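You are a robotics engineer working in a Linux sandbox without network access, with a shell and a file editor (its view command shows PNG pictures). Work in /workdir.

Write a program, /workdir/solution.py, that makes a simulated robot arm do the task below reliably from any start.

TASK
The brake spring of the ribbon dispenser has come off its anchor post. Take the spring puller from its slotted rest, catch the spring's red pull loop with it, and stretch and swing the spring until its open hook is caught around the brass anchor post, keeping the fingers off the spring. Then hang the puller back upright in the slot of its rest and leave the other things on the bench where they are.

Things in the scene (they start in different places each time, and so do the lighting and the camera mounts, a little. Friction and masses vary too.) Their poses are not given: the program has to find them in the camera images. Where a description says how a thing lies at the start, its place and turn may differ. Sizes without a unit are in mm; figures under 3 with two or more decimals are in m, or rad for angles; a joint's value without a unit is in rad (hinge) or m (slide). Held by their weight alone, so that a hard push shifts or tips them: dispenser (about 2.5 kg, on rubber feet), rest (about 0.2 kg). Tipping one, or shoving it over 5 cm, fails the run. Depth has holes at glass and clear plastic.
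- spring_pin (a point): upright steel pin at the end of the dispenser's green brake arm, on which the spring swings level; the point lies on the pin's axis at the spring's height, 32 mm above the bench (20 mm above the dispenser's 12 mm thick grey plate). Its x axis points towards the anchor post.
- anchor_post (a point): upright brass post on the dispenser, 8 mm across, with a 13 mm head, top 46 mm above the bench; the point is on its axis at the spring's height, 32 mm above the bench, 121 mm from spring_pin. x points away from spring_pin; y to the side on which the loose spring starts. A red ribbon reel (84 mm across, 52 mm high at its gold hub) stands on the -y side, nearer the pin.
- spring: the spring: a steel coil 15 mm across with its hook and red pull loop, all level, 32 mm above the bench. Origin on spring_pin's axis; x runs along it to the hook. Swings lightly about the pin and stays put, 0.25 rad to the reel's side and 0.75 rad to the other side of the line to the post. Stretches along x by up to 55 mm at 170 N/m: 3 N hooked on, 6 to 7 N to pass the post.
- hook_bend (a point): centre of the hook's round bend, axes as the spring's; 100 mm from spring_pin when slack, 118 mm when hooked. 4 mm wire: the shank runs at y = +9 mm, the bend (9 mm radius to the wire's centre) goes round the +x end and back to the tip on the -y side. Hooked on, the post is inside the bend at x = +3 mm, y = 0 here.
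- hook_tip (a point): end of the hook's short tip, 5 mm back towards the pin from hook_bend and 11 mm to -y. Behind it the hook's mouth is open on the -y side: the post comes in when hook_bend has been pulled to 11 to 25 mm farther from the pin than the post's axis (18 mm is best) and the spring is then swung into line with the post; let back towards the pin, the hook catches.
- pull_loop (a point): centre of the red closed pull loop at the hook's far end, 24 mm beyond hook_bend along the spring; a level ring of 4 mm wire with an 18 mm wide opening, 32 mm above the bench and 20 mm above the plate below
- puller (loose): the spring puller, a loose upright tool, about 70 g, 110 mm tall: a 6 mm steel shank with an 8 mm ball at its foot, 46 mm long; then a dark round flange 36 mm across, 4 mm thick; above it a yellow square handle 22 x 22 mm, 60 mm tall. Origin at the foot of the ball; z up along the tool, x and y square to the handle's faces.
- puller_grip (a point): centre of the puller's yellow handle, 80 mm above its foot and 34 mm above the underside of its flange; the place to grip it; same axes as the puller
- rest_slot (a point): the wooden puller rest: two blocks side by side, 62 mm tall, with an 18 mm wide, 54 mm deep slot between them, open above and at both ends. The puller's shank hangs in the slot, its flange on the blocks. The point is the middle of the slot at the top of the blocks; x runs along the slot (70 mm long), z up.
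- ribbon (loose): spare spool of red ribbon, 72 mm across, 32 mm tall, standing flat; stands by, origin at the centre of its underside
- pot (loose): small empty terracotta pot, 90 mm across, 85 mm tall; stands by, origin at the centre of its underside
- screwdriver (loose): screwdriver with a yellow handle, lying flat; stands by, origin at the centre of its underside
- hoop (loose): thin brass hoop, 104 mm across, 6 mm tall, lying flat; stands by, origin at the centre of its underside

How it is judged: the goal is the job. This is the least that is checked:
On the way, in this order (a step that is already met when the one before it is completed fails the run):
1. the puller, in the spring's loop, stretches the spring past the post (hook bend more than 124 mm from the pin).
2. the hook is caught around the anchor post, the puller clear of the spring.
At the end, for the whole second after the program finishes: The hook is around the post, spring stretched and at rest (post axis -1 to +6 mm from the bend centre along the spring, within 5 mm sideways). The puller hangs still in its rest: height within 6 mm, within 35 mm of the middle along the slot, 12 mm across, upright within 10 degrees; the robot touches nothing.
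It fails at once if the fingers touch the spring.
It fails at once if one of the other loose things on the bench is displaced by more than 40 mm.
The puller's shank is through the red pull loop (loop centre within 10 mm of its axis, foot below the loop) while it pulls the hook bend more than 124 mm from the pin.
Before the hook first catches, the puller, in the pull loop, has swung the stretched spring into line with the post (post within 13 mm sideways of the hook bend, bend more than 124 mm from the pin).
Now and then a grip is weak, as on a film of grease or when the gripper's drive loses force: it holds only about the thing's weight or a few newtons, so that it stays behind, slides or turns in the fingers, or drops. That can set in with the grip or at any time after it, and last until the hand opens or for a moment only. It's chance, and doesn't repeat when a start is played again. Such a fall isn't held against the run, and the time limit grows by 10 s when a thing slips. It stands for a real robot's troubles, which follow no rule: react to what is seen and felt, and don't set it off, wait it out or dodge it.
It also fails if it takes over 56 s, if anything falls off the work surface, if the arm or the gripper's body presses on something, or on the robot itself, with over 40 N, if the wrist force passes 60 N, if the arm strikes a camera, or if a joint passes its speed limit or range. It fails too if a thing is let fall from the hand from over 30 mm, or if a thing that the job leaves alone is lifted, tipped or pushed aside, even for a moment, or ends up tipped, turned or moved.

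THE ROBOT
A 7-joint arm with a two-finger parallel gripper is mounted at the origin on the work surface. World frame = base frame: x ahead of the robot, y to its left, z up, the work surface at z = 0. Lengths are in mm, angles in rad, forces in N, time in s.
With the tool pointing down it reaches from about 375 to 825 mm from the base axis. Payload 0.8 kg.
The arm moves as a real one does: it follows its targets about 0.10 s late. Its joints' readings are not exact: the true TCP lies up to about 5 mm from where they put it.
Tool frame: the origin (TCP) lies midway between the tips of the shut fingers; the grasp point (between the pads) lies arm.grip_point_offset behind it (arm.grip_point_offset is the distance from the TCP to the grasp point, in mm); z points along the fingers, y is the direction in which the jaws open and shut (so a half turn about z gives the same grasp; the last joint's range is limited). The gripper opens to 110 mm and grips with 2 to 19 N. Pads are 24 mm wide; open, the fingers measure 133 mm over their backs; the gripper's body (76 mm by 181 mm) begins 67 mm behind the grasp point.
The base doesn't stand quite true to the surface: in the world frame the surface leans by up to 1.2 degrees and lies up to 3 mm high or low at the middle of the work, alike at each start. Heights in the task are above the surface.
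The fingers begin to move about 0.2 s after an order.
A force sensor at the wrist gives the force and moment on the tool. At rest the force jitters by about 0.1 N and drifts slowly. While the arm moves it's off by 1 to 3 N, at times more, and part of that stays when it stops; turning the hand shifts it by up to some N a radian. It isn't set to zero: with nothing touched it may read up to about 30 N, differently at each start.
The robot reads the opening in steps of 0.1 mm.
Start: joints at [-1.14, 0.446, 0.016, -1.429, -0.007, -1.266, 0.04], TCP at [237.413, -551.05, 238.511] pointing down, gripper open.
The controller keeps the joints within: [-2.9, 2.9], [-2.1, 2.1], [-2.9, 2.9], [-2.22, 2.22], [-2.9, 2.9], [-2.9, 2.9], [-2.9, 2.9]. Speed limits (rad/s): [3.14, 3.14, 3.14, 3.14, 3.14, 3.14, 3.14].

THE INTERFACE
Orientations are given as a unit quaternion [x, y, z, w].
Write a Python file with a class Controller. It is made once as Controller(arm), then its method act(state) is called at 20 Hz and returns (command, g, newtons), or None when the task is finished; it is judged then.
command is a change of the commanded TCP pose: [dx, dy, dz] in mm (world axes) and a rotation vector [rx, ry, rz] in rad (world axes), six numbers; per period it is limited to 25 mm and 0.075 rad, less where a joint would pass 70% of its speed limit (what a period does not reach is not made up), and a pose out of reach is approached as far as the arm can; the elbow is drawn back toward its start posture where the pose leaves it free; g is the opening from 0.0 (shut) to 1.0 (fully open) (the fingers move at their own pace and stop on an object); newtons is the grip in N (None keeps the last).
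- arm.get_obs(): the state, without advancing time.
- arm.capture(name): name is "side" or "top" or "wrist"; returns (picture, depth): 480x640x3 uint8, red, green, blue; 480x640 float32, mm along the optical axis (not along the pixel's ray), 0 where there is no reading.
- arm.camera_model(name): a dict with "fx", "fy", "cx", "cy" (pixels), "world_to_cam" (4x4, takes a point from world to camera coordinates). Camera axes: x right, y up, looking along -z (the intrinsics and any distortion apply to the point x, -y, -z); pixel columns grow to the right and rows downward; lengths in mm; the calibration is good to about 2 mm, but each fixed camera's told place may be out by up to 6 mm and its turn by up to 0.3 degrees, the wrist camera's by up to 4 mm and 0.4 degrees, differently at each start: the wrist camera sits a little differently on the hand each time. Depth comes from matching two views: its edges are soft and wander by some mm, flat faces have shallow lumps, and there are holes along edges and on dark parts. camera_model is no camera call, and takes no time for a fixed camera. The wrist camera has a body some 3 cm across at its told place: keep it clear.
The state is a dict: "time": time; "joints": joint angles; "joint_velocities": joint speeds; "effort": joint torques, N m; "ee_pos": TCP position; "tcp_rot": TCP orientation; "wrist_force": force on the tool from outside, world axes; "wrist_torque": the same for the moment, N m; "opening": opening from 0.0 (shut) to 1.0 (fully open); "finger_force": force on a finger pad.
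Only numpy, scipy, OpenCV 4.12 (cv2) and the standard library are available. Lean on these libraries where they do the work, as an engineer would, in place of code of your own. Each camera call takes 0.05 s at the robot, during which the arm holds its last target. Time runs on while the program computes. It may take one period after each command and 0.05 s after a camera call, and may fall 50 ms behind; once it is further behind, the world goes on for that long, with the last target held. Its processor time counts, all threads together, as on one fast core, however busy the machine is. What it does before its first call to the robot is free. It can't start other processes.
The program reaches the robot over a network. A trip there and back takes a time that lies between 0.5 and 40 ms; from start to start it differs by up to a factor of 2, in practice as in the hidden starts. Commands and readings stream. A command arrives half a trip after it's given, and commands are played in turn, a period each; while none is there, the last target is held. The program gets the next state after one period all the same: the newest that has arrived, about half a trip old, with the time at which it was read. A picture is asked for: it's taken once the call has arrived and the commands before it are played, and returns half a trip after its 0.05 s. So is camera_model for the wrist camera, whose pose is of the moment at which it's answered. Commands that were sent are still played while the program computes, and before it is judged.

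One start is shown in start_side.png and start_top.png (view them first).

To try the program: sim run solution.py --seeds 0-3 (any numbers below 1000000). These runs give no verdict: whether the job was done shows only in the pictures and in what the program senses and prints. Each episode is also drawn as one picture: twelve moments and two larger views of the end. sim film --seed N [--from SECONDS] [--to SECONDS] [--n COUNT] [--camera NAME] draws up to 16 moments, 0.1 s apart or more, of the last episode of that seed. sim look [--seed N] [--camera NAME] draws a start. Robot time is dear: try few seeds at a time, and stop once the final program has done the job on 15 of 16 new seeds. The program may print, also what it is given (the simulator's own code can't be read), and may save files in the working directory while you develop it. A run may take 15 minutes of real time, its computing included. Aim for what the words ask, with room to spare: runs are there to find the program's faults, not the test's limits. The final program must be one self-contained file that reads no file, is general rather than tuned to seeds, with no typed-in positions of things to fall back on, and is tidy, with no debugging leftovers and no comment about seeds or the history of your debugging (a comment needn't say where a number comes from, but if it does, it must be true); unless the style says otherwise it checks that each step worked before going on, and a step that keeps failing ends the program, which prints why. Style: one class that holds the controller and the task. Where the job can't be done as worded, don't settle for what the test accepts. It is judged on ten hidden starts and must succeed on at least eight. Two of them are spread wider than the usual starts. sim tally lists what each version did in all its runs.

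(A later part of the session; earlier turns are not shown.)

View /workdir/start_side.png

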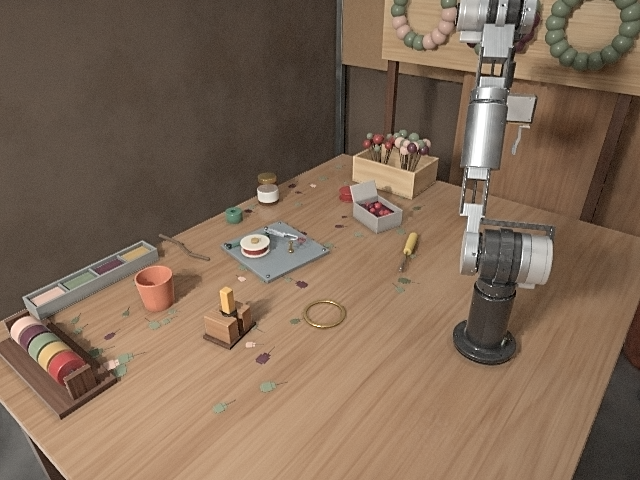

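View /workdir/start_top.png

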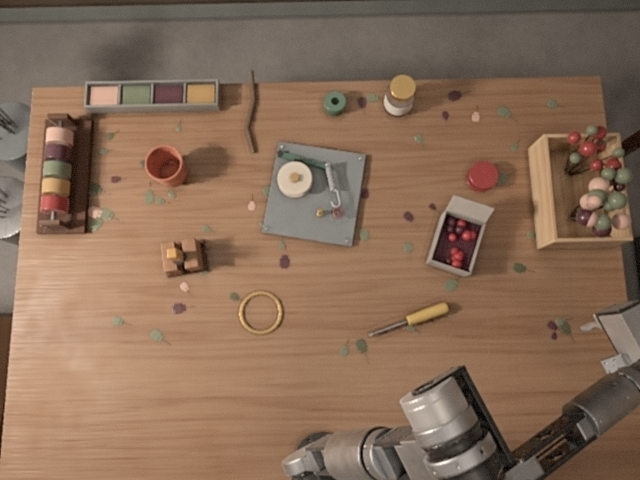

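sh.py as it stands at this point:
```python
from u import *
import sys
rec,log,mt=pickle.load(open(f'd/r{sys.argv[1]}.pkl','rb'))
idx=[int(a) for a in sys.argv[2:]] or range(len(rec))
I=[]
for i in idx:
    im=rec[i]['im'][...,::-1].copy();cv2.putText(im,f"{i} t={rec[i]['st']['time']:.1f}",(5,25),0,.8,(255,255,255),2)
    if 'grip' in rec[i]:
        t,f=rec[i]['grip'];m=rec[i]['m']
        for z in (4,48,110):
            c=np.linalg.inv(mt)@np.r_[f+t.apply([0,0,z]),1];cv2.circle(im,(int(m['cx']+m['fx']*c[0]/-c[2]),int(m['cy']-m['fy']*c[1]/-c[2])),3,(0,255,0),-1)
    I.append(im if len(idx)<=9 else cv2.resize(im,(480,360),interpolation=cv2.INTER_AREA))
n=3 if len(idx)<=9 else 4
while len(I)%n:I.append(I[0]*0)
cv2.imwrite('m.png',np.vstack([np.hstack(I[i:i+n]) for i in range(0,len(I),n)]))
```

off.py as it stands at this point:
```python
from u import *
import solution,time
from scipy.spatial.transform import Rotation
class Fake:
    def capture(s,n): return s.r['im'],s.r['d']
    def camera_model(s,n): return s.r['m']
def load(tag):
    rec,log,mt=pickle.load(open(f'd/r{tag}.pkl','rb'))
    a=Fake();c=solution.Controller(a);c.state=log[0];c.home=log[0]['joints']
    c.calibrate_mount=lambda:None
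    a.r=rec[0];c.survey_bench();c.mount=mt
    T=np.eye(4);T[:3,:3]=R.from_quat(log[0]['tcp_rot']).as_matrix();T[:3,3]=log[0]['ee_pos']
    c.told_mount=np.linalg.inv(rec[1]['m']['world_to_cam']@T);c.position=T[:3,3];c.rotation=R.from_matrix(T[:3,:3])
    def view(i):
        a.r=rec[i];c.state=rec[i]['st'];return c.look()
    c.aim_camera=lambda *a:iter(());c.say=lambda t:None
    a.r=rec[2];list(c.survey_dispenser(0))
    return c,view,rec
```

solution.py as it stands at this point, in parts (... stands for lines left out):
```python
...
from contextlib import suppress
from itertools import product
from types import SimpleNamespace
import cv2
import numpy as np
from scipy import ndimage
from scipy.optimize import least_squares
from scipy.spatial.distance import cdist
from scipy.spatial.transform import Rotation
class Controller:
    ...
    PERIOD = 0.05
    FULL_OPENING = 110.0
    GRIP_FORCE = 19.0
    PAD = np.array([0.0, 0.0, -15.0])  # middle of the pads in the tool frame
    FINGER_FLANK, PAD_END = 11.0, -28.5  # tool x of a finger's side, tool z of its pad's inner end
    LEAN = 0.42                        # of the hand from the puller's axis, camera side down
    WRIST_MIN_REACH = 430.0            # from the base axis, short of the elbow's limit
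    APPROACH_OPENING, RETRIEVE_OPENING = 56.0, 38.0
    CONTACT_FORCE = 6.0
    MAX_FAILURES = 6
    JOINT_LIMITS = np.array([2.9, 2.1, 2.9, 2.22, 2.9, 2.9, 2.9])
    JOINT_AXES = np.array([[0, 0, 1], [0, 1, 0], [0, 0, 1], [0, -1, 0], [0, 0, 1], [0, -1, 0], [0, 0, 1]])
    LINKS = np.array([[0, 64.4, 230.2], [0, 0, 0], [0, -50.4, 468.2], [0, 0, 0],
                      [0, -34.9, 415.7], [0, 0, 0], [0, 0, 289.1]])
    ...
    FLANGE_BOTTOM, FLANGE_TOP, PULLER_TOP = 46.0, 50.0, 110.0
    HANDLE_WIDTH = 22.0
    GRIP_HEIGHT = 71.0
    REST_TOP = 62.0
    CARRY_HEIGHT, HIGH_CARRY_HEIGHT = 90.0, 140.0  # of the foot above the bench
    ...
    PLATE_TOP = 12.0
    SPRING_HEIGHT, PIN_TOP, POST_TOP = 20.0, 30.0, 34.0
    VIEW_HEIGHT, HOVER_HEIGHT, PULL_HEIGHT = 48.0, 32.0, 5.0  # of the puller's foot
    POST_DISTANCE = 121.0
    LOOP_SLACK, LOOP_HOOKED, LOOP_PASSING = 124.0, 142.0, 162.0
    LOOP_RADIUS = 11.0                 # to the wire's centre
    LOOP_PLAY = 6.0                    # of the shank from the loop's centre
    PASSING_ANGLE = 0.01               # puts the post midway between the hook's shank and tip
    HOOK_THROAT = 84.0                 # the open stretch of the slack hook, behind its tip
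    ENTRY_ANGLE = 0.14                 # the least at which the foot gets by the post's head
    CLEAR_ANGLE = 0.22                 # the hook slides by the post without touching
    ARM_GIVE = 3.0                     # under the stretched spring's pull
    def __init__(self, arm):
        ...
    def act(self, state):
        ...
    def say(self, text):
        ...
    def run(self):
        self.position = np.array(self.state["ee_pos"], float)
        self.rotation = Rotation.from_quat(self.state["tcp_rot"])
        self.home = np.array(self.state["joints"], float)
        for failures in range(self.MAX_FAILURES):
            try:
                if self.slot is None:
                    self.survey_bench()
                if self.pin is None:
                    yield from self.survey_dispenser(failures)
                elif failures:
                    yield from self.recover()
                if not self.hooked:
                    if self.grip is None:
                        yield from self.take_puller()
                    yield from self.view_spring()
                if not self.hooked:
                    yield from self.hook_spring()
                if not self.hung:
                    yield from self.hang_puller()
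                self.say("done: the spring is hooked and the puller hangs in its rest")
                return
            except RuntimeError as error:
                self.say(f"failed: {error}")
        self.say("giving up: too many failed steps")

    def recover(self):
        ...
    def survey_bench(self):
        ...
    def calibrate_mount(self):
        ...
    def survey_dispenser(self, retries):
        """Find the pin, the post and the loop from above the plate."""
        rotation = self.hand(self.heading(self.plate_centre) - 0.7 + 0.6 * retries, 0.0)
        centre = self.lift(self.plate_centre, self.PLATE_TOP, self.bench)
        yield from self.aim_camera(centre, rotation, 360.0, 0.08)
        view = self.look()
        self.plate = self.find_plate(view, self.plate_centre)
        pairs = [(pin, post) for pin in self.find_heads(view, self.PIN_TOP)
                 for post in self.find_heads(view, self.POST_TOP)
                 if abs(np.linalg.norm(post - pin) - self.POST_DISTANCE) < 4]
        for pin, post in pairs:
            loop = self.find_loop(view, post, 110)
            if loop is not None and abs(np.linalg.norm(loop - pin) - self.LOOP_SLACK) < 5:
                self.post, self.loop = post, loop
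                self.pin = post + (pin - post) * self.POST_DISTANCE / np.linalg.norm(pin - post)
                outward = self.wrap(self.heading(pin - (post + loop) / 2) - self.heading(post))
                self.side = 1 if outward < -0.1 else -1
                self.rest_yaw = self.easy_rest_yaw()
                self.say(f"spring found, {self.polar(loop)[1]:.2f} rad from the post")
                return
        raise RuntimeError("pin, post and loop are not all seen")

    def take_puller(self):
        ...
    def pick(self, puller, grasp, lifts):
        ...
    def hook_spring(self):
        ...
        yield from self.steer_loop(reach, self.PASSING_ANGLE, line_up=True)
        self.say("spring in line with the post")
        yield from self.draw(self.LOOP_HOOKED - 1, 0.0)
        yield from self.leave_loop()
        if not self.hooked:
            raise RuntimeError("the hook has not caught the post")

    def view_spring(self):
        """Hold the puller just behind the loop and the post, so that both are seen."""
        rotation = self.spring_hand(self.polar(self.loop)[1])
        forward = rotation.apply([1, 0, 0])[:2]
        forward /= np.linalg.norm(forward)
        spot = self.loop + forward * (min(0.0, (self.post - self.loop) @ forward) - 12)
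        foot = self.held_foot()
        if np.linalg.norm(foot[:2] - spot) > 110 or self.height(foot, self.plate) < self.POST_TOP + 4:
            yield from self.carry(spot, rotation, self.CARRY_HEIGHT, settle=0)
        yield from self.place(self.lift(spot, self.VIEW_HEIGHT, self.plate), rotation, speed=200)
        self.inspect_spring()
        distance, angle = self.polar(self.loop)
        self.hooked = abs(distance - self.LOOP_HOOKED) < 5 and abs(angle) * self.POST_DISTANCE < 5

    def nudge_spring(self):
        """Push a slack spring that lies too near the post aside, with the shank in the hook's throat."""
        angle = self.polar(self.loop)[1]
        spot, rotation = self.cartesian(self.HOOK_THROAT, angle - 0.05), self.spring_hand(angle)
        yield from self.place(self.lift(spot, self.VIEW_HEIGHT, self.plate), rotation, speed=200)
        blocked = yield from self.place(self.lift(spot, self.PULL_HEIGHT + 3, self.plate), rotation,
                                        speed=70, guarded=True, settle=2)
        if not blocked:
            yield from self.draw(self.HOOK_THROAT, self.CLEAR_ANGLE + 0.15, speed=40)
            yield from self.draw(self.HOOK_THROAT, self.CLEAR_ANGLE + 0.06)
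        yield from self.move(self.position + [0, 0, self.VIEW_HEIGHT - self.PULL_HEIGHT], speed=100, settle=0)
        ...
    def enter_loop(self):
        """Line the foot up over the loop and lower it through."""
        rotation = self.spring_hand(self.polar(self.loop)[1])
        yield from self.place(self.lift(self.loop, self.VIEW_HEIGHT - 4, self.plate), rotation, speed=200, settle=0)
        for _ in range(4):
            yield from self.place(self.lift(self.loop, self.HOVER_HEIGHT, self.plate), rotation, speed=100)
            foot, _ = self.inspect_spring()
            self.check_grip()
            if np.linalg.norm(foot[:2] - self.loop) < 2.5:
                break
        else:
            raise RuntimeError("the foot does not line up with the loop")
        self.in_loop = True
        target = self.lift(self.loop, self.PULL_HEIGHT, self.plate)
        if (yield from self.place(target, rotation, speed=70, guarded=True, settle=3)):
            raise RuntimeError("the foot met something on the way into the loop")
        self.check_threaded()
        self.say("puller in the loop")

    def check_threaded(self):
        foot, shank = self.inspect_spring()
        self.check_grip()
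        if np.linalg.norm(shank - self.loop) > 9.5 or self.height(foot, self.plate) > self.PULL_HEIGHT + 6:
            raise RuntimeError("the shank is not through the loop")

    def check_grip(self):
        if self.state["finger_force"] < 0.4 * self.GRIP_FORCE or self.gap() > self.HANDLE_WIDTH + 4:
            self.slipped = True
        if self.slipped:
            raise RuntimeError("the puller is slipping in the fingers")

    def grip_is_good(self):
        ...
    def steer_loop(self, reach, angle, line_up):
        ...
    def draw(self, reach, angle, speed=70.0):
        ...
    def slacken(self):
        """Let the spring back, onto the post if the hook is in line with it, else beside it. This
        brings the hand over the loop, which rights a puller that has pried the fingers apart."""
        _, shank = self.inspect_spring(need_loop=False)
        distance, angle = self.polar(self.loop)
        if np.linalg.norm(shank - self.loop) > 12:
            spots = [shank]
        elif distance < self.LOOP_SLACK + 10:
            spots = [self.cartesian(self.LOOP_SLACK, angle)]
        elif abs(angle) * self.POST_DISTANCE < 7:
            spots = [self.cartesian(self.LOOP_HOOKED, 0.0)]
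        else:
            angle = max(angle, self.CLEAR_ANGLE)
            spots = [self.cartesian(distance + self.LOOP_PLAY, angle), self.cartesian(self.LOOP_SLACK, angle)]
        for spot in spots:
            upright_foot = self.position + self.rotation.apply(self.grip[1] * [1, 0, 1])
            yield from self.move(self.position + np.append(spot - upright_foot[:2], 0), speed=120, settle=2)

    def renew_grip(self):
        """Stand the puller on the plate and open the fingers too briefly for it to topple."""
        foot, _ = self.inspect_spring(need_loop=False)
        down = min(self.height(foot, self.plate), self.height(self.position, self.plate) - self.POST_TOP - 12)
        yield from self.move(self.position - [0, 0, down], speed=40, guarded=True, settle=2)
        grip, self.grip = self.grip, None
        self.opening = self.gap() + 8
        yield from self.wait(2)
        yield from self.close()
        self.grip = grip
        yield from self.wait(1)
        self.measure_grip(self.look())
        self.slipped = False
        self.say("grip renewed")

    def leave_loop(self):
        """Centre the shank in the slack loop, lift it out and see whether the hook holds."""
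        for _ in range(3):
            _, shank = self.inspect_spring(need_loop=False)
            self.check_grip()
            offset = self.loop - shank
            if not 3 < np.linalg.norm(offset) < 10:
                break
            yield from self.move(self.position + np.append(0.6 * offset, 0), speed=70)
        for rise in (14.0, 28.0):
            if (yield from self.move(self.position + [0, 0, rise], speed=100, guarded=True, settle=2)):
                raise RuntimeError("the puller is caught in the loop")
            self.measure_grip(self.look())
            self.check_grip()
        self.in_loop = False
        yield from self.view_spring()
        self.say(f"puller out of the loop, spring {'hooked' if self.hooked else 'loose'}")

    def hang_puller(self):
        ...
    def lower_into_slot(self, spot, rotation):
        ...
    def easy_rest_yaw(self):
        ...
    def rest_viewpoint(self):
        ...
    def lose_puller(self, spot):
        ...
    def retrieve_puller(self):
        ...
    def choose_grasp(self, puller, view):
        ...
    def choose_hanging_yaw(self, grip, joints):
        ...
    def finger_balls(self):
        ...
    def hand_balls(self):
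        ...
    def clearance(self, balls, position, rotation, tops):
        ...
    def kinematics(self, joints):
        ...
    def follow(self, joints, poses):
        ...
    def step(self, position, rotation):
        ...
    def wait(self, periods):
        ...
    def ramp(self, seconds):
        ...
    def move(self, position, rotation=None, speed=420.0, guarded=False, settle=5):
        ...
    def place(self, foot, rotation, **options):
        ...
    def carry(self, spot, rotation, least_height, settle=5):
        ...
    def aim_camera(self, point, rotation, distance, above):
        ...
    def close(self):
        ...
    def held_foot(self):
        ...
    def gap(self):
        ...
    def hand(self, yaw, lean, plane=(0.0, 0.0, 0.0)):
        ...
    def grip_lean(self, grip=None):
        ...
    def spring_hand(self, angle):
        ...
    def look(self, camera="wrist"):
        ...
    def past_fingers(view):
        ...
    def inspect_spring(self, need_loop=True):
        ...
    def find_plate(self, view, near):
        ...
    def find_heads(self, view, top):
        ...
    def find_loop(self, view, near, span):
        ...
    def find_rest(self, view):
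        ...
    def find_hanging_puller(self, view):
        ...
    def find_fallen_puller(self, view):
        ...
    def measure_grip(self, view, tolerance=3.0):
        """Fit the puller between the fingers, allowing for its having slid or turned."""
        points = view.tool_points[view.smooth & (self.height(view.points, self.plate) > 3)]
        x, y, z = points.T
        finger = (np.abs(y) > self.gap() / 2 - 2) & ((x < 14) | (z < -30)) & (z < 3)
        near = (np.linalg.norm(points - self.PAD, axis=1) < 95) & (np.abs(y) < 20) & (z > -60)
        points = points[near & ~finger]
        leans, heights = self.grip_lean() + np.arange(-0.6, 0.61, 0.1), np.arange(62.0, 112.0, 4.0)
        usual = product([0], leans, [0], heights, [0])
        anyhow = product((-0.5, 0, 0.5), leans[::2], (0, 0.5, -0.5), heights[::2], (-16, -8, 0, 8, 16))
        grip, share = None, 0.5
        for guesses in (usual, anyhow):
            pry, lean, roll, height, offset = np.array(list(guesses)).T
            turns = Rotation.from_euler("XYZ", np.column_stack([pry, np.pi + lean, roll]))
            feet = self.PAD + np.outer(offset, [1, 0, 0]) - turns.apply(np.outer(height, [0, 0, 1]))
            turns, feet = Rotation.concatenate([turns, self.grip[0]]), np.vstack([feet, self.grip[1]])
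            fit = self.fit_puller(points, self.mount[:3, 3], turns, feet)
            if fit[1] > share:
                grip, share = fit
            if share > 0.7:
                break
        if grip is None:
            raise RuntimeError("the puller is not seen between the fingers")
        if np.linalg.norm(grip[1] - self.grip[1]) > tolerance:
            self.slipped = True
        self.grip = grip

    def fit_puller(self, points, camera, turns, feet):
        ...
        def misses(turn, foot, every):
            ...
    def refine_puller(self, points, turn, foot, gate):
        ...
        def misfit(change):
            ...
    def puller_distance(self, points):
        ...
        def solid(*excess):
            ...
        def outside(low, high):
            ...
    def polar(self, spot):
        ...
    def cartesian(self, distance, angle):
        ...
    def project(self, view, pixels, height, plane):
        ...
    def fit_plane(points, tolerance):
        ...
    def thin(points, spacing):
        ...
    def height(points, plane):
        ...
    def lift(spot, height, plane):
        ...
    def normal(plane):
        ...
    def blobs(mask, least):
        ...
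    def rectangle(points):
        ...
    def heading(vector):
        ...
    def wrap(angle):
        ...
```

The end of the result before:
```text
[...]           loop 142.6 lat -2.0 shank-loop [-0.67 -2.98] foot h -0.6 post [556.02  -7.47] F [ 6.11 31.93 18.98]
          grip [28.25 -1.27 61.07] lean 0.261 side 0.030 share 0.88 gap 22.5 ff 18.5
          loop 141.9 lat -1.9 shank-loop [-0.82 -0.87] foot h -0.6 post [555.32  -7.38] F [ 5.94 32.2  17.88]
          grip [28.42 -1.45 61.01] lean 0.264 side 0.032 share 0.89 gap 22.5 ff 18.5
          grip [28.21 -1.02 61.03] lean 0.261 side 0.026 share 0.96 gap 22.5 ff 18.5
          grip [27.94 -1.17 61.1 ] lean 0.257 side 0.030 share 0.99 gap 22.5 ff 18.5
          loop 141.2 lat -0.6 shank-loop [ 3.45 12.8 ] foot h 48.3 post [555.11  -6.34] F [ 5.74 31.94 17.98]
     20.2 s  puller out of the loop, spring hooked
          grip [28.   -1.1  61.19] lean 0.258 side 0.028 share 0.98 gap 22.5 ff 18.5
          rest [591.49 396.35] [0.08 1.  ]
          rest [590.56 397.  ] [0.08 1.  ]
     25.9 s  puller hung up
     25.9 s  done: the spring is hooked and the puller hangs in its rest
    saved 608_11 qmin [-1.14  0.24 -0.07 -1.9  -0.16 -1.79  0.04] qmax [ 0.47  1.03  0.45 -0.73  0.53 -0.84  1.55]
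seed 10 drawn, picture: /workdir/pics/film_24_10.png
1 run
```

```bash
cd /workdir; python3 sh.py 638_20 10 16 17 18 20 21; cat > p11.py <<'E'
exec(open('ed.py').read())
rep('''        down = min(self.height(foot, self.plate), self.height(self.position, self.plate) - self.POST_TOP - 12)
        yield from self.move(self.position - [0, 0, down], speed=40, guarded=True, settle=2)
''','''        rotation = self.spring_hand(self.polar(self.loop)[1])
        position = self.lift(foot[:2], 0.0, self.plate) - rotation.apply(self.grip[1] * [1, 0, 1])
        position[2] += max(0.0, self.POST_TOP + 12 - self.height(position, self.plate))
        yield from self.move(position, rotation, speed=50, guarded=True, settle=3)
''')
rep("Stand the puller on the plate and","Stand the puller upright on the plate and")
rep('''        near = (np.linalg.norm(points - self.PAD, axis=1) < 95) &''','''        length = np.linalg.norm(self.grip[1] - self.PAD) + 8
        near = (np.linalg.norm(points - self.PAD, axis=1) < length) &''')
fn('view_spring','''
    def view_spring(self):
        """Hold the puller behind the loop and the post, so that both are seen; note if it is hooked."""
        rotation = self.spring_hand(self.polar(self.loop)[1])
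        forward = rotation.apply([1, 0, 0])[:2]
        forward /= np.linalg.norm(forward)
        rearmost = self.loop + forward * min(0.0, (self.post - self.loop) @ forward)
        foot = self.held_foot()
        if np.linalg.norm(foot[:2] - rearmost) > 110 or self.height(foot, self.plate) < self.POST_TOP + 4:
            yield from self.carry(rearmost - 12 * forward, rotation, self.CARRY_HEIGHT, settle=0)
        for back in (12, 55, 100):
            spot = self.lift(rearmost - back * forward, self.VIEW_HEIGHT, self.plate)
            yield from self.place(spot, rotation, speed=200)
            if self.inspect_spring().loop_seen:
                break
        else:
            raise RuntimeError("the loop is not seen")
        distance, angle = self.polar(self.loop)
        self.hooked = abs(distance - self.LOOP_HOOKED) < 5 and abs(angle) * self.POST_DISTANCE < 5
''')
fn('inspect_spring','''
    def inspect_spring(self):
        """Measure grip, plate, post and loop in one picture. Returns the foot, the shank's place at
        the spring's height, and whether the loop was seen; a hidden one stays on a threaded shank."""
        view = self.look()
        self.measure_grip(view, tolerance=6.0)
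        self.plate = self.find_plate(view, self.post)
        for post in self.find_heads(view, self.POST_TOP):
            if np.linalg.norm(post - self.post) < 10:
                self.pin, self.post = self.pin + post - self.post, post
        foot = view.tool[:3, :3] @ self.grip[1] + view.tool[:3, 3]
        axis = view.tool[:3, :3] @ self.grip[0].apply([0, 0, 1])
        shank = (foot + axis * (self.SPRING_HEIGHT - self.height(foot, self.plate)) / axis[2])[:2]
        loop = self.find_loop(view, self.pin, self.post)
        if loop is not None:
            self.loop = loop
        elif self.in_loop:
            self.loop = shank
        return SimpleNamespace(foot=foot, shank=shank, loop_seen=loop is not None)
''')
fn('find_loop','''
    def find_loop(self, view, pin, post):
        """Centre of the red ring, sought at the spring's height and within its swing; or None."""
        red, green, blue = np.moveaxis(view.picture.astype(np.int16), -1, 0)
        height = self.height(view.points, self.plate)
        mask = (red > 1.4 * green) & (red - green > 15) & (green - blue < 0.3 * (red - green))
        mask &= ~view.valid | ((height > -3) & (height < self.SPRING_HEIGHT + 8))
        spots = self.project(view, np.nonzero(mask), self.SPRING_HEIGHT, self.plate) - pin
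        edges = np.arange(-200.0, 201.0)
        filled = np.histogram2d(spots[:, 0], spots[:, 1], [edges, edges])[0] > 0
        off_wire = np.abs(np.hypot(*np.mgrid[-18:19, -18:19]) - self.LOOP_RADIUS)
        ring = (off_wire <= 2) - 1.0 * ((off_wire > 3.5) & (off_wire < 7))
        score = cv2.filter2D(filled.astype(np.float32), -1, ring, borderType=cv2.BORDER_CONSTANT)
        cells = np.array(np.meshgrid(edges[:-1] + 0.5, edges[:-1] + 0.5, indexing="ij"))
        distance, angle = np.hypot(*cells), self.wrap(self.heading(cells) - self.heading(post - pin))
        score[(distance < self.LOOP_SLACK - 8) | (distance > self.LOOP_SLACK + 60) | (np.abs(angle - 0.25) > 0.56)] = 0
        if score.max() < 70:
            return None
        centre = cells.reshape(2, -1)[:, score.argmax()]
        wire = spots[np.abs(np.linalg.norm(spots - centre, axis=1) - self.LOOP_RADIUS) < 4]
        return pin + least_squares(lambda c: np.linalg.norm(wire - c, axis=1) - self.LOOP_RADIUS, centre).x
''')
rep("self.find_loop(view, post, 110)","self.find_loop(view, pin, post)")
rep('''            foot, _ = self.inspect_spring()
            self.check_grip()
            if np.linalg.norm(foot[:2] - self.loop) < 2.5:''','''            seen = self.inspect_spring()
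            self.check_grip()
            if seen.loop_seen and np.linalg.norm(seen.foot[:2] - self.loop) < 2.5:''')
fn('check_threaded','''
    def check_threaded(self):
        seen = self.inspect_spring()
        self.check_grip()
        deep = self.height(seen.foot, self.plate) < self.PULL_HEIGHT + 6
        if not (seen.loop_seen and deep and np.linalg.norm(seen.shank - self.loop) < 9.5):
            raise RuntimeError("the shank is not seen to be through the loop")
''')
s=s.replace("_, shank = self.inspect_spring(need_loop=False)","shank = self.inspect_spring().shank").replace("foot, _ = self.inspect_spring(need_loop=False)","foot = self.inspect_spring().foot")
open('solution.py','w').write(s)
s=open('dbg.txt').read()
rep("f,k=super().inspect_spring(*a,**kw);","r=super().inspect_spring(*a,**kw); f,k=r.foot,r.shank;")
rep("        return f,k","        return r")
open('dbg.txt','w').write(s)
E
python3 p11.py; cat > t5.py <<'E'
from off import *
import solution
o=cv2.filter2D
for f in sorted(glob.glob('d/r*.pkl')):
    tag=f[3:-4];c,view,rec=load(tag);out=[]
    keep=[]
    def fl(*a,**k):
        r=o(*a,**k);keep.append(r);return r
    cv2.filter2D=fl
    for i in range(2,len(rec)):
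        v=view(i)
        try: c.plate=c.find_plate(v,c.post)
        except Exception: continue
        l=c.find_loop(v,c.pin,c.post);out.append(f"{i}:{keep[-1].max():.0f}"+(f"({c.polar(l)[0]:.0f})" if l is not None else ''))
    print(tag,' '.join(out))
E
python3 t5.py
```

View /workdir/m.png

```text
518_-12 2:265(125) 3:107(124) 5:250(121) 6:243(121) 7:248(121) 8:242(157) 9:246(161) 10:243(165) 11:250(164) 12:204(141) 13:196(141) 14:196(141) 15:199(141) 16:199(141) 17:233(142) 18:250(141) 19:252(141) 20:273(141) 22:152(143)
521_38 2:272(125) 4:212(124) 5:279(122) 6:250(122) 7:249(122) 8:244(161) 9:250(164) 10:247(165) 11:242(139) 12:232(139) 13:251(139) 14:279(139) 15:279(139) 16:50 17:62
523_-16 2:276(124) 3:126(124) 5:276(125) 6:239(125) 7:250(125) 8:242(125) 9:235(166) 10:234(165) 11:238(165) 12:210(141) 13:232(142) 14:247(142) 15:277(142) 16:274(142) 18:147(142)
547_35 2:272(124) 5:272(124) 6:234(125) 7:222(125) 8:222(161) 9:206(162) 10:188(142) 11:194(141) 12:171(142) 13:90(142) 14:94(142) 15:118(142) 16:185(141) 17:254(142) 18:263(143)
548_99 2:265(124) 3:50 5:262(126) 6:68 8:149(125) 9:150(125) 10:58 11:128(124) 12:231(125) 13:231(124) 14:227(164) 15:230(161) 16:235(164) 17:210(142) 18:239(142) 19:266(142) 20:267(142) 21:0 22:0
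577_-23 2:262(125) 3:129(125) 5:245(125) 11:268(125) 12:235(125) 13:227(125) 14:231(165) 15:239(163)
586_-1 2:267(125) 5:270(125) 6:229(126) 7:231(125) 8:231(165) 9:237(165) 10:235(165) 11:218(142) 12:223(143) 13:234(143) 14:254(143) 15:254(143)
608_11 2:268(124) 5:271(125) 6:234(126) 7:213(125) 8:227(162) 9:221(161) 10:229(163) 11:231(143) 12:160(142) 13:82(142) 14:83(142) 15:103(142) 16:127(142) 17:199(141) 18:258(142) 19:262(142)
619_-27 2:275(125) 5:180(125) 6:231(125) 7:229(124) 8:234(162) 9:155(130) 10:198(124) 11:150(124) 12:0 17:258(125) 18:275(125) 19:233(124) 20:229(124) 21:236(162) 22:238(162) 23:235(163) 24:207(141) 25:238(141) 26:259(142) 27:262(142)
631_54 2:272(125) 3:0 4:0 5:273(124) 6:269(126) 7:84(125) 8:0 9:0 10:13 11:280(127) 12:247(128) 13:229(127) 14:237(165) 15:235(165) 16:232(145) 17:233(145) 18:226(145) 19:270(146) 20:269(146) 21:239(146) 22:237(146)
638_20 2:261(124) 5:200(125) 6:234(125) 7:230(124) 8:238(163) 9:144(131) 10:146(125) 11:158(124) 12:25 17:0 18:0 19:0 20:0 21:0 22:0
```

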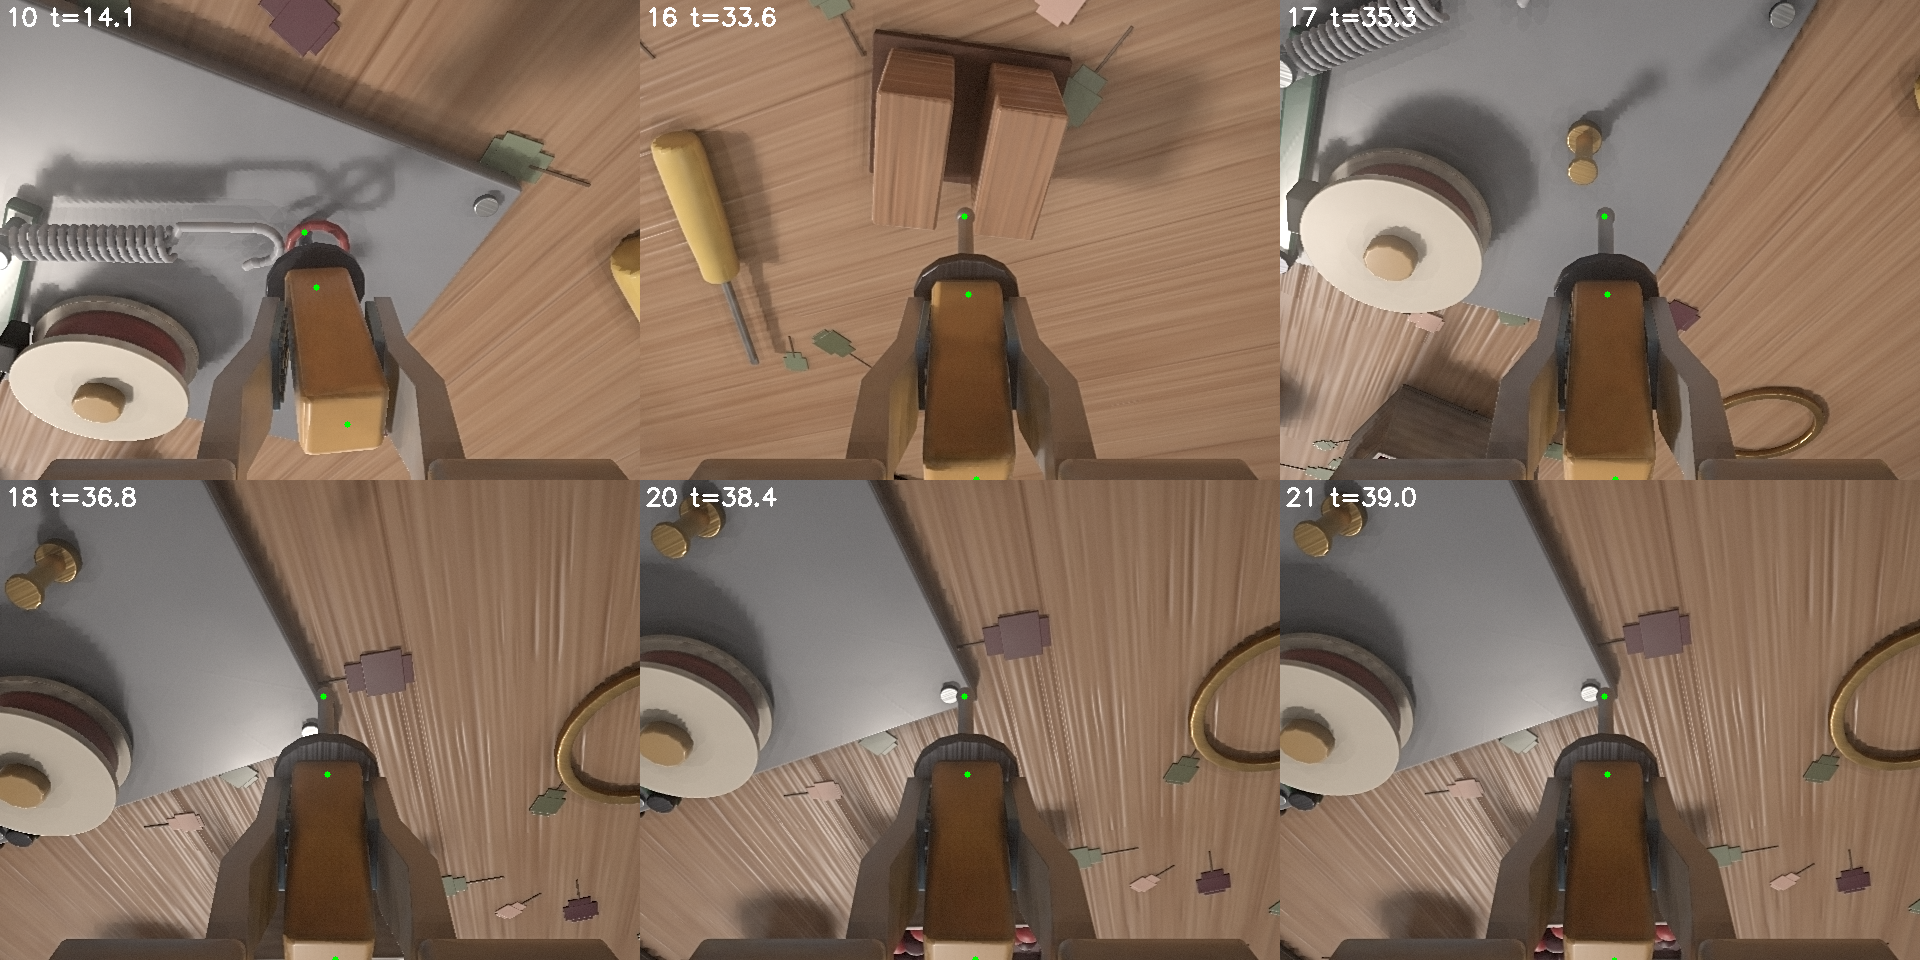

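```bash
cd /workdir; sed -i 's/for back in (12, 55, 100):/for back in (12, -45, 65):/' solution.py; (cat solution.py dbg.txt; echo "INJECT=weak('spring stretched',0.4)") > dev.py; sim run dev.py --seeds 9 | grep -v '^ *rest'; (cat solution.py dbg.txt; echo "VERBOSE=False;INJECT=drop('puller out of the loop, spring hooked',1.2)") > dev.py; sim run dev.py --seeds 11-12;  (cat solution.py dbg.txt; echo "
VERBOSE=False
def INJECT(s,st,r):
    if s.grip is not None and not hasattr(s,'t0'): s.t0=st['time']
    if hasattr(s,'t0') and st['time']-s.t0<0.45: return r[0],0.3,r[2]
    return r") > dev.py; sim run dev.py --seeds 13
```

```text
seed 9: stopped at 43.85 s: the program stopped with an error, or used up its computing time (43.85 s, 1.64 s of it while the program computed)
  peaks (forces smoothed over 0.04 s; joint_speed as a share of its limit): {'wrist_N': 7.1, 'joint_speed': 0.39}
  printed:
    Traceback (most recent call last):
      File "/workdir/dev.py", line 1025, in act
        if r is None or (st['time']>54 and len(s.log)%40==0): s.save()
                                                              ~~~~~~^^
      File "/workdir/dev.py", line 1030, in save
        pickle.dump((s.rec,s.log,s.mount),open(f'/workdir/d/r{tag}.pkl','wb')); print('saved',tag, 'qmin',np.min([l['joints'] for l in s.log],0),'qmax',np.max([l['joints'] for l in s.log],0))
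        ~~~~~~~~~~~^^^^^^^^^^^^^^^^^^^^^^^^^^^^^^^^^^^^^^^^^^^^^^^^^^^^^^^^^^^
    OSError: [Errno 27] File too large
      3.0 s  spring found, 0.46 rad from the post
          grip [30.64  0.12 49.59] lean 0.418 side -0.018 share 0.96 gap 22.1 ff 18.9
      7.7 s  puller taken
          grip [30.64  0.41 49.64] lean 0.418 side -0.020 share 0.97 gap 22.1 ff 18.9
          loop 123.5 lat 53.9 shank-loop [-34.79  54.33] foot h 48.9 post [586.22 -16.07] F [ -9.61  -6.08 -15.5 ]
          grip [30.76  0.01 49.66] lean 0.419 side -0.018 share 0.97 gap 22.1 ff 18.9
          loop 123.6 lat 53.3 shank-loop [ 2.06 -0.76] foot h 34.2 post [586.22 -16.07] F [ -9.8   -6.1  -15.31]
          grip [30.76  0.09 49.6 ] lean 0.419 side -0.016 share 0.85 gap 22.1 ff 18.9
          loop 123.0 lat 53.5 shank-loop [-0.73 -0.44] foot h 5.2 post [586.22 -16.07] F [ -9.49  -6.66 -14.95]
     11.4 s  puller in the loop
          grip [31.3   0.49 49.45] lean 0.427 side -0.021 share 0.87 gap 22.1 ff 19.0
          loop 161.0 lat 53.2 shank-loop [-5.95 -3.8 ] foot h 6.4 post [585.99 -16.81] F [ -4.36  -2.8  -15.65]
     12.8 s  spring stretched
     13.3 s  failed: the puller is slipping in the fingers
          grip [ 23.66 -49.1   47.63] lean 0.330 side 0.597 share 0.99 gap 33.6 ff 2.7
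          loop 126.4 lat 47.0 shank-loop [-2.61 -0.75] foot h 11.1 post [584.14 -15.77] F [ -8.06  -6.14 -12.81]
          ! 13.76 gap 41.4 ff 1.7
          ! 14.16 gap 25.9 ff 2.1
          grip [ 14.55 -10.75  63.53] lean 0.149 side 0.147 share 0.93 gap 25.9 ff 2.1
          loop 121.6 lat 38.7 shank-loop [4.14 2.94] foot h -0.7 post [584.14 -15.77] F [ -8.74  -6.95 -10.41]
          ! 14.76 gap 22.2 ff 2.0
          ! 15.16 gap 22.5 ff 2.0
          grip [ 8.31  3.27 64.94] lean -0.016 side -0.025 share 0.95 gap 22.9 ff 18.1
     15.8 s  grip renewed
          grip [ 8.32  3.64 64.91] lean -0.015 side -0.030 share 0.95 gap 22.9 ff 18.1
          loop 117.9 lat 30.0 shank-loop [0. 0.] foot h -0.4 post [584.14 -15.77] F [ -9.82  -6.71 -14.51]
          grip [ 8.39  3.52 64.93] lean -0.015 side -0.028 share 0.90 gap 22.9 ff 18.1
          grip [ 9.03  1.7  66.46] lean -0.018 side 0.001 share 0.98 gap 21.8 ff 19.0
          grip [ 8.59  1.53 66.53] lean -0.023 side 0.002 share 0.99 gap 21.8 ff 19.0
          loop 123.7 lat 26.3 shank-loop [-6.83 36.58] foot h 49.7 post [585.41 -14.92] F [ -9.89  -6.73 -14.92]
     17.8 s  puller out of the loop, spring loose
          grip [ 8.78  1.02 66.42] lean -0.021 side 0.007 share 0.99 gap 21.8 ff 19.0
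     23.9 s  puller hung up
          ! 27.86 gap 22.1 ff 6.1
          grip [30.35 -0.08 55.2 ] lean 0.412 side -0.013 share 0.97 gap 21.9 ff 19.0
     28.0 s  puller taken
          grip [30.3   0.56 55.27] lean 0.412 side -0.020 share 0.98 gap 21.9 ff 19.0
          loop 123.4 lat 25.4 shank-loop [-12.84  35.62] foot h 48.9 post [585.54 -16.11] F [ -9.7   -6.96 -14.74]
          grip [30.44  0.16 55.2 ] lean 0.413 side 0.016 share 0.98 gap 21.9 ff 19.0
          loop 123.7 lat 24.9 shank-loop [ 2.21 -2.45] foot h 33.9 post [585.54 -16.11] F [ -9.12  -6.89 -14.63]
          grip [30.31  0.57 55.31] lean 0.410 side 0.010 share 0.97 gap 21.9 ff 19.0
          loop 123.2 lat 25.0 shank-loop [-0.87 -0.49] foot h 31.5 post [585.54 -16.11] F [ -9.96  -6.46 -14.98]
          grip [30.16  0.24 55.3 ] lean 0.410 side 0.016 share 0.88 gap 21.9 ff 19.0
          loop 123.0 lat 24.8 shank-loop [-0.29 -0.53] foot h 5.8 post [585.54 -16.11] F [ -9.69  -6.56 -15.35]
     32.2 s  puller in the loop
          grip [30.21  0.23 55.3 ] lean 0.410 side 0.015 share 0.91 gap 21.9 ff 19.0
          loop 161.9 lat 26.4 shank-loop [-6.44 -2.09] foot h 6.7 post [585.81 -16.44] F [ -3.37  -4.28 -15.96]
     33.6 s  spring stretched
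          grip [30.22  0.35 55.29] lean 0.410 side 0.015 share 0.91 gap 21.9 ff 19.0
          loop 162.2 lat 4.3 shank-loop [-6.71 -0.84] foot h 6.6 post [585.6  -16.06] F [ -3.22  -5.99 -15.7 ]
          grip [30.13  0.4  55.3 ] lean 0.409 side 0.013 share 0.90 gap 21.9 ff 19.0
          loop 162.1 lat 2.1 shank-loop [-6.76 -0.66] foot h 6.8 post [585.53 -15.94] F [ -3.68  -5.72 -16.04]
     35.5 s  spring in line with the post
          grip [30.36  0.34 55.23] lean 0.412 side 0.012 share 0.84 gap 21.9 ff 19.0
          loop 141.5 lat -0.6 shank-loop [-1.63 -2.69] foot h 5.2 post [586.06 -15.28] F [-10.2   -6.59 -15.52]
          grip [30.27  0.4  55.2 ] lean 0.412 side 0.014 share 0.80 gap 21.9 ff 19.0
          loop 141.4 lat -0.4 shank-loop [1.06 0.52] foot h 5.7 post [585.49 -15.33] F [ -9.83  -6.6  -14.87]
          grip [30.29  0.53 55.31] lean 0.410 side 0.012 share 0.83 gap 21.9 ff 19.0
          grip [30.36  0.19 55.26] lean 0.411 side 0.015 share 0.98 gap 21.9 ff 19.0
          grip [30.26  0.17 55.24] lean 0.411 side 0.016 share 0.97 gap 21.9 ff 19.0
          loop 141.6 lat 0.1 shank-loop [ 0.89 11.13] foot h 49.3 post [585.12 -14.95] F [ -9.73  -6.87 -14.36]
     39.0 s  puller out of the loop, spring hooked
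          grip [30.17  0.01 55.3 ] lean 0.409 side 0.017 share 0.98 gap 21.9 ff 19.0
     43.7 s  puller hung up
     43.7 s  done: the spring is hooked and the puller hangs in its rest
seed 9 drawn, picture: /workdir/pics/film_25_9.png
1 run
seed 11: ran (21.28 s, 1.27 s of it while the program computed)
  peaks (forces smoothed over 0.04 s; joint_speed as a share of its limit): {'wrist_N': 6.74, 'joint_speed': 0.24}
  printed:
      2.6 s  spring found, 0.26 rad from the post
      7.1 s  puller taken
     10.5 s  puller in the loop
     11.9 s  spring stretched
     13.8 s  spring in line with the post
     16.6 s  puller out of the loop, spring hooked
     18.8 s  failed: the puller has left the fingers
     19.7 s  done: the spring is hooked and the puller hangs in its rest
    saved 530_-71 qmin [-1.14  0.21 -0.02 -2.02 -0.07 -1.49  0.04] qmax [ 0.03  0.65  0.38 -1.34  0.55 -0.86  1.25]
seed 12: ran (38.88 s, 1.31 s of it while the program computed)
  peaks (forces smoothed over 0.04 s; joint_speed as a share of its limit): {'wrist_N': 7.38, 'joint_speed': 0.51}
  printed:
      3.3 s  spring found, 0.33 rad from the post
      8.1 s  puller taken
     11.7 s  puller in the loop
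     13.2 s  spring stretched
     15.6 s  spring in line with the post
     18.4 s  puller out of the loop, spring hooked
          ! 20.13 gap 38.7 ff 0.0
     20.3 s  failed: the puller is not seen between the fingers
     20.5 s  failed: the puller has left the fingers
     23.4 s  fallen puller found
          fallen foot [ 292.94 -470.3    18.64] axis [ 0.64  0.77 -0.09] x [-0.07 -0.05 -1.  ]
          cpu 0.15
          grasp [ 335.45 -418.82   10.6 ] z [-0.48 -0.55 -0.68] x [-0.43 -0.54  0.73]
     28.5 s  puller picked up
     37.3 s  puller hung up
     37.3 s  done: the spring is hooked and the puller hangs in its rest
    saved 584_140 qmin [-1.14  0.15 -0.75 -1.96 -0.55 -1.68 -1.04] qmax [ 0.58  0.99  0.43 -1.38  0.91 -0.74  2.17]
seed 11 drawn, picture: /workdir/pics/film_27_11.png
seed 12 drawn, picture: /workdir/pics/film_27_12.png
2 run
seed 13: ran (29.2 s, 1.21 s of it while the program computed)
  peaks (forces smoothed over 0.04 s; joint_speed as a share of its limit): {'wrist_N': 6.86, 'joint_speed': 0.28}
  printed:
      2.7 s  spring found, 0.24 rad from the post
          ! 6.81 gap 23.1 ff 0.0
          ! 7.21 gap 33.0 ff 0.0
      7.4 s  failed: the puller is slipping in the fingers
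      7.9 s  failed: the puller has left the fingers
     12.1 s  puller taken
     16.4 s  puller in the loop
     17.9 s  spring stretched
     19.1 s  spring in line with the post
     21.9 s  puller out of the loop, spring hooked
     27.7 s  puller hung up
     27.7 s  done: the spring is hooked and the puller hangs in its rest
    saved 627_-58 qmin [-1.14  0.29 -0.15 -1.77 -0.12 -1.59  0.04] qmax [ 0.38  0.75  0.43 -1.28  0.48 -0.96  1.23]
seed 13 drawn, picture: /workdir/pics/film_28_13.png
1 run
```

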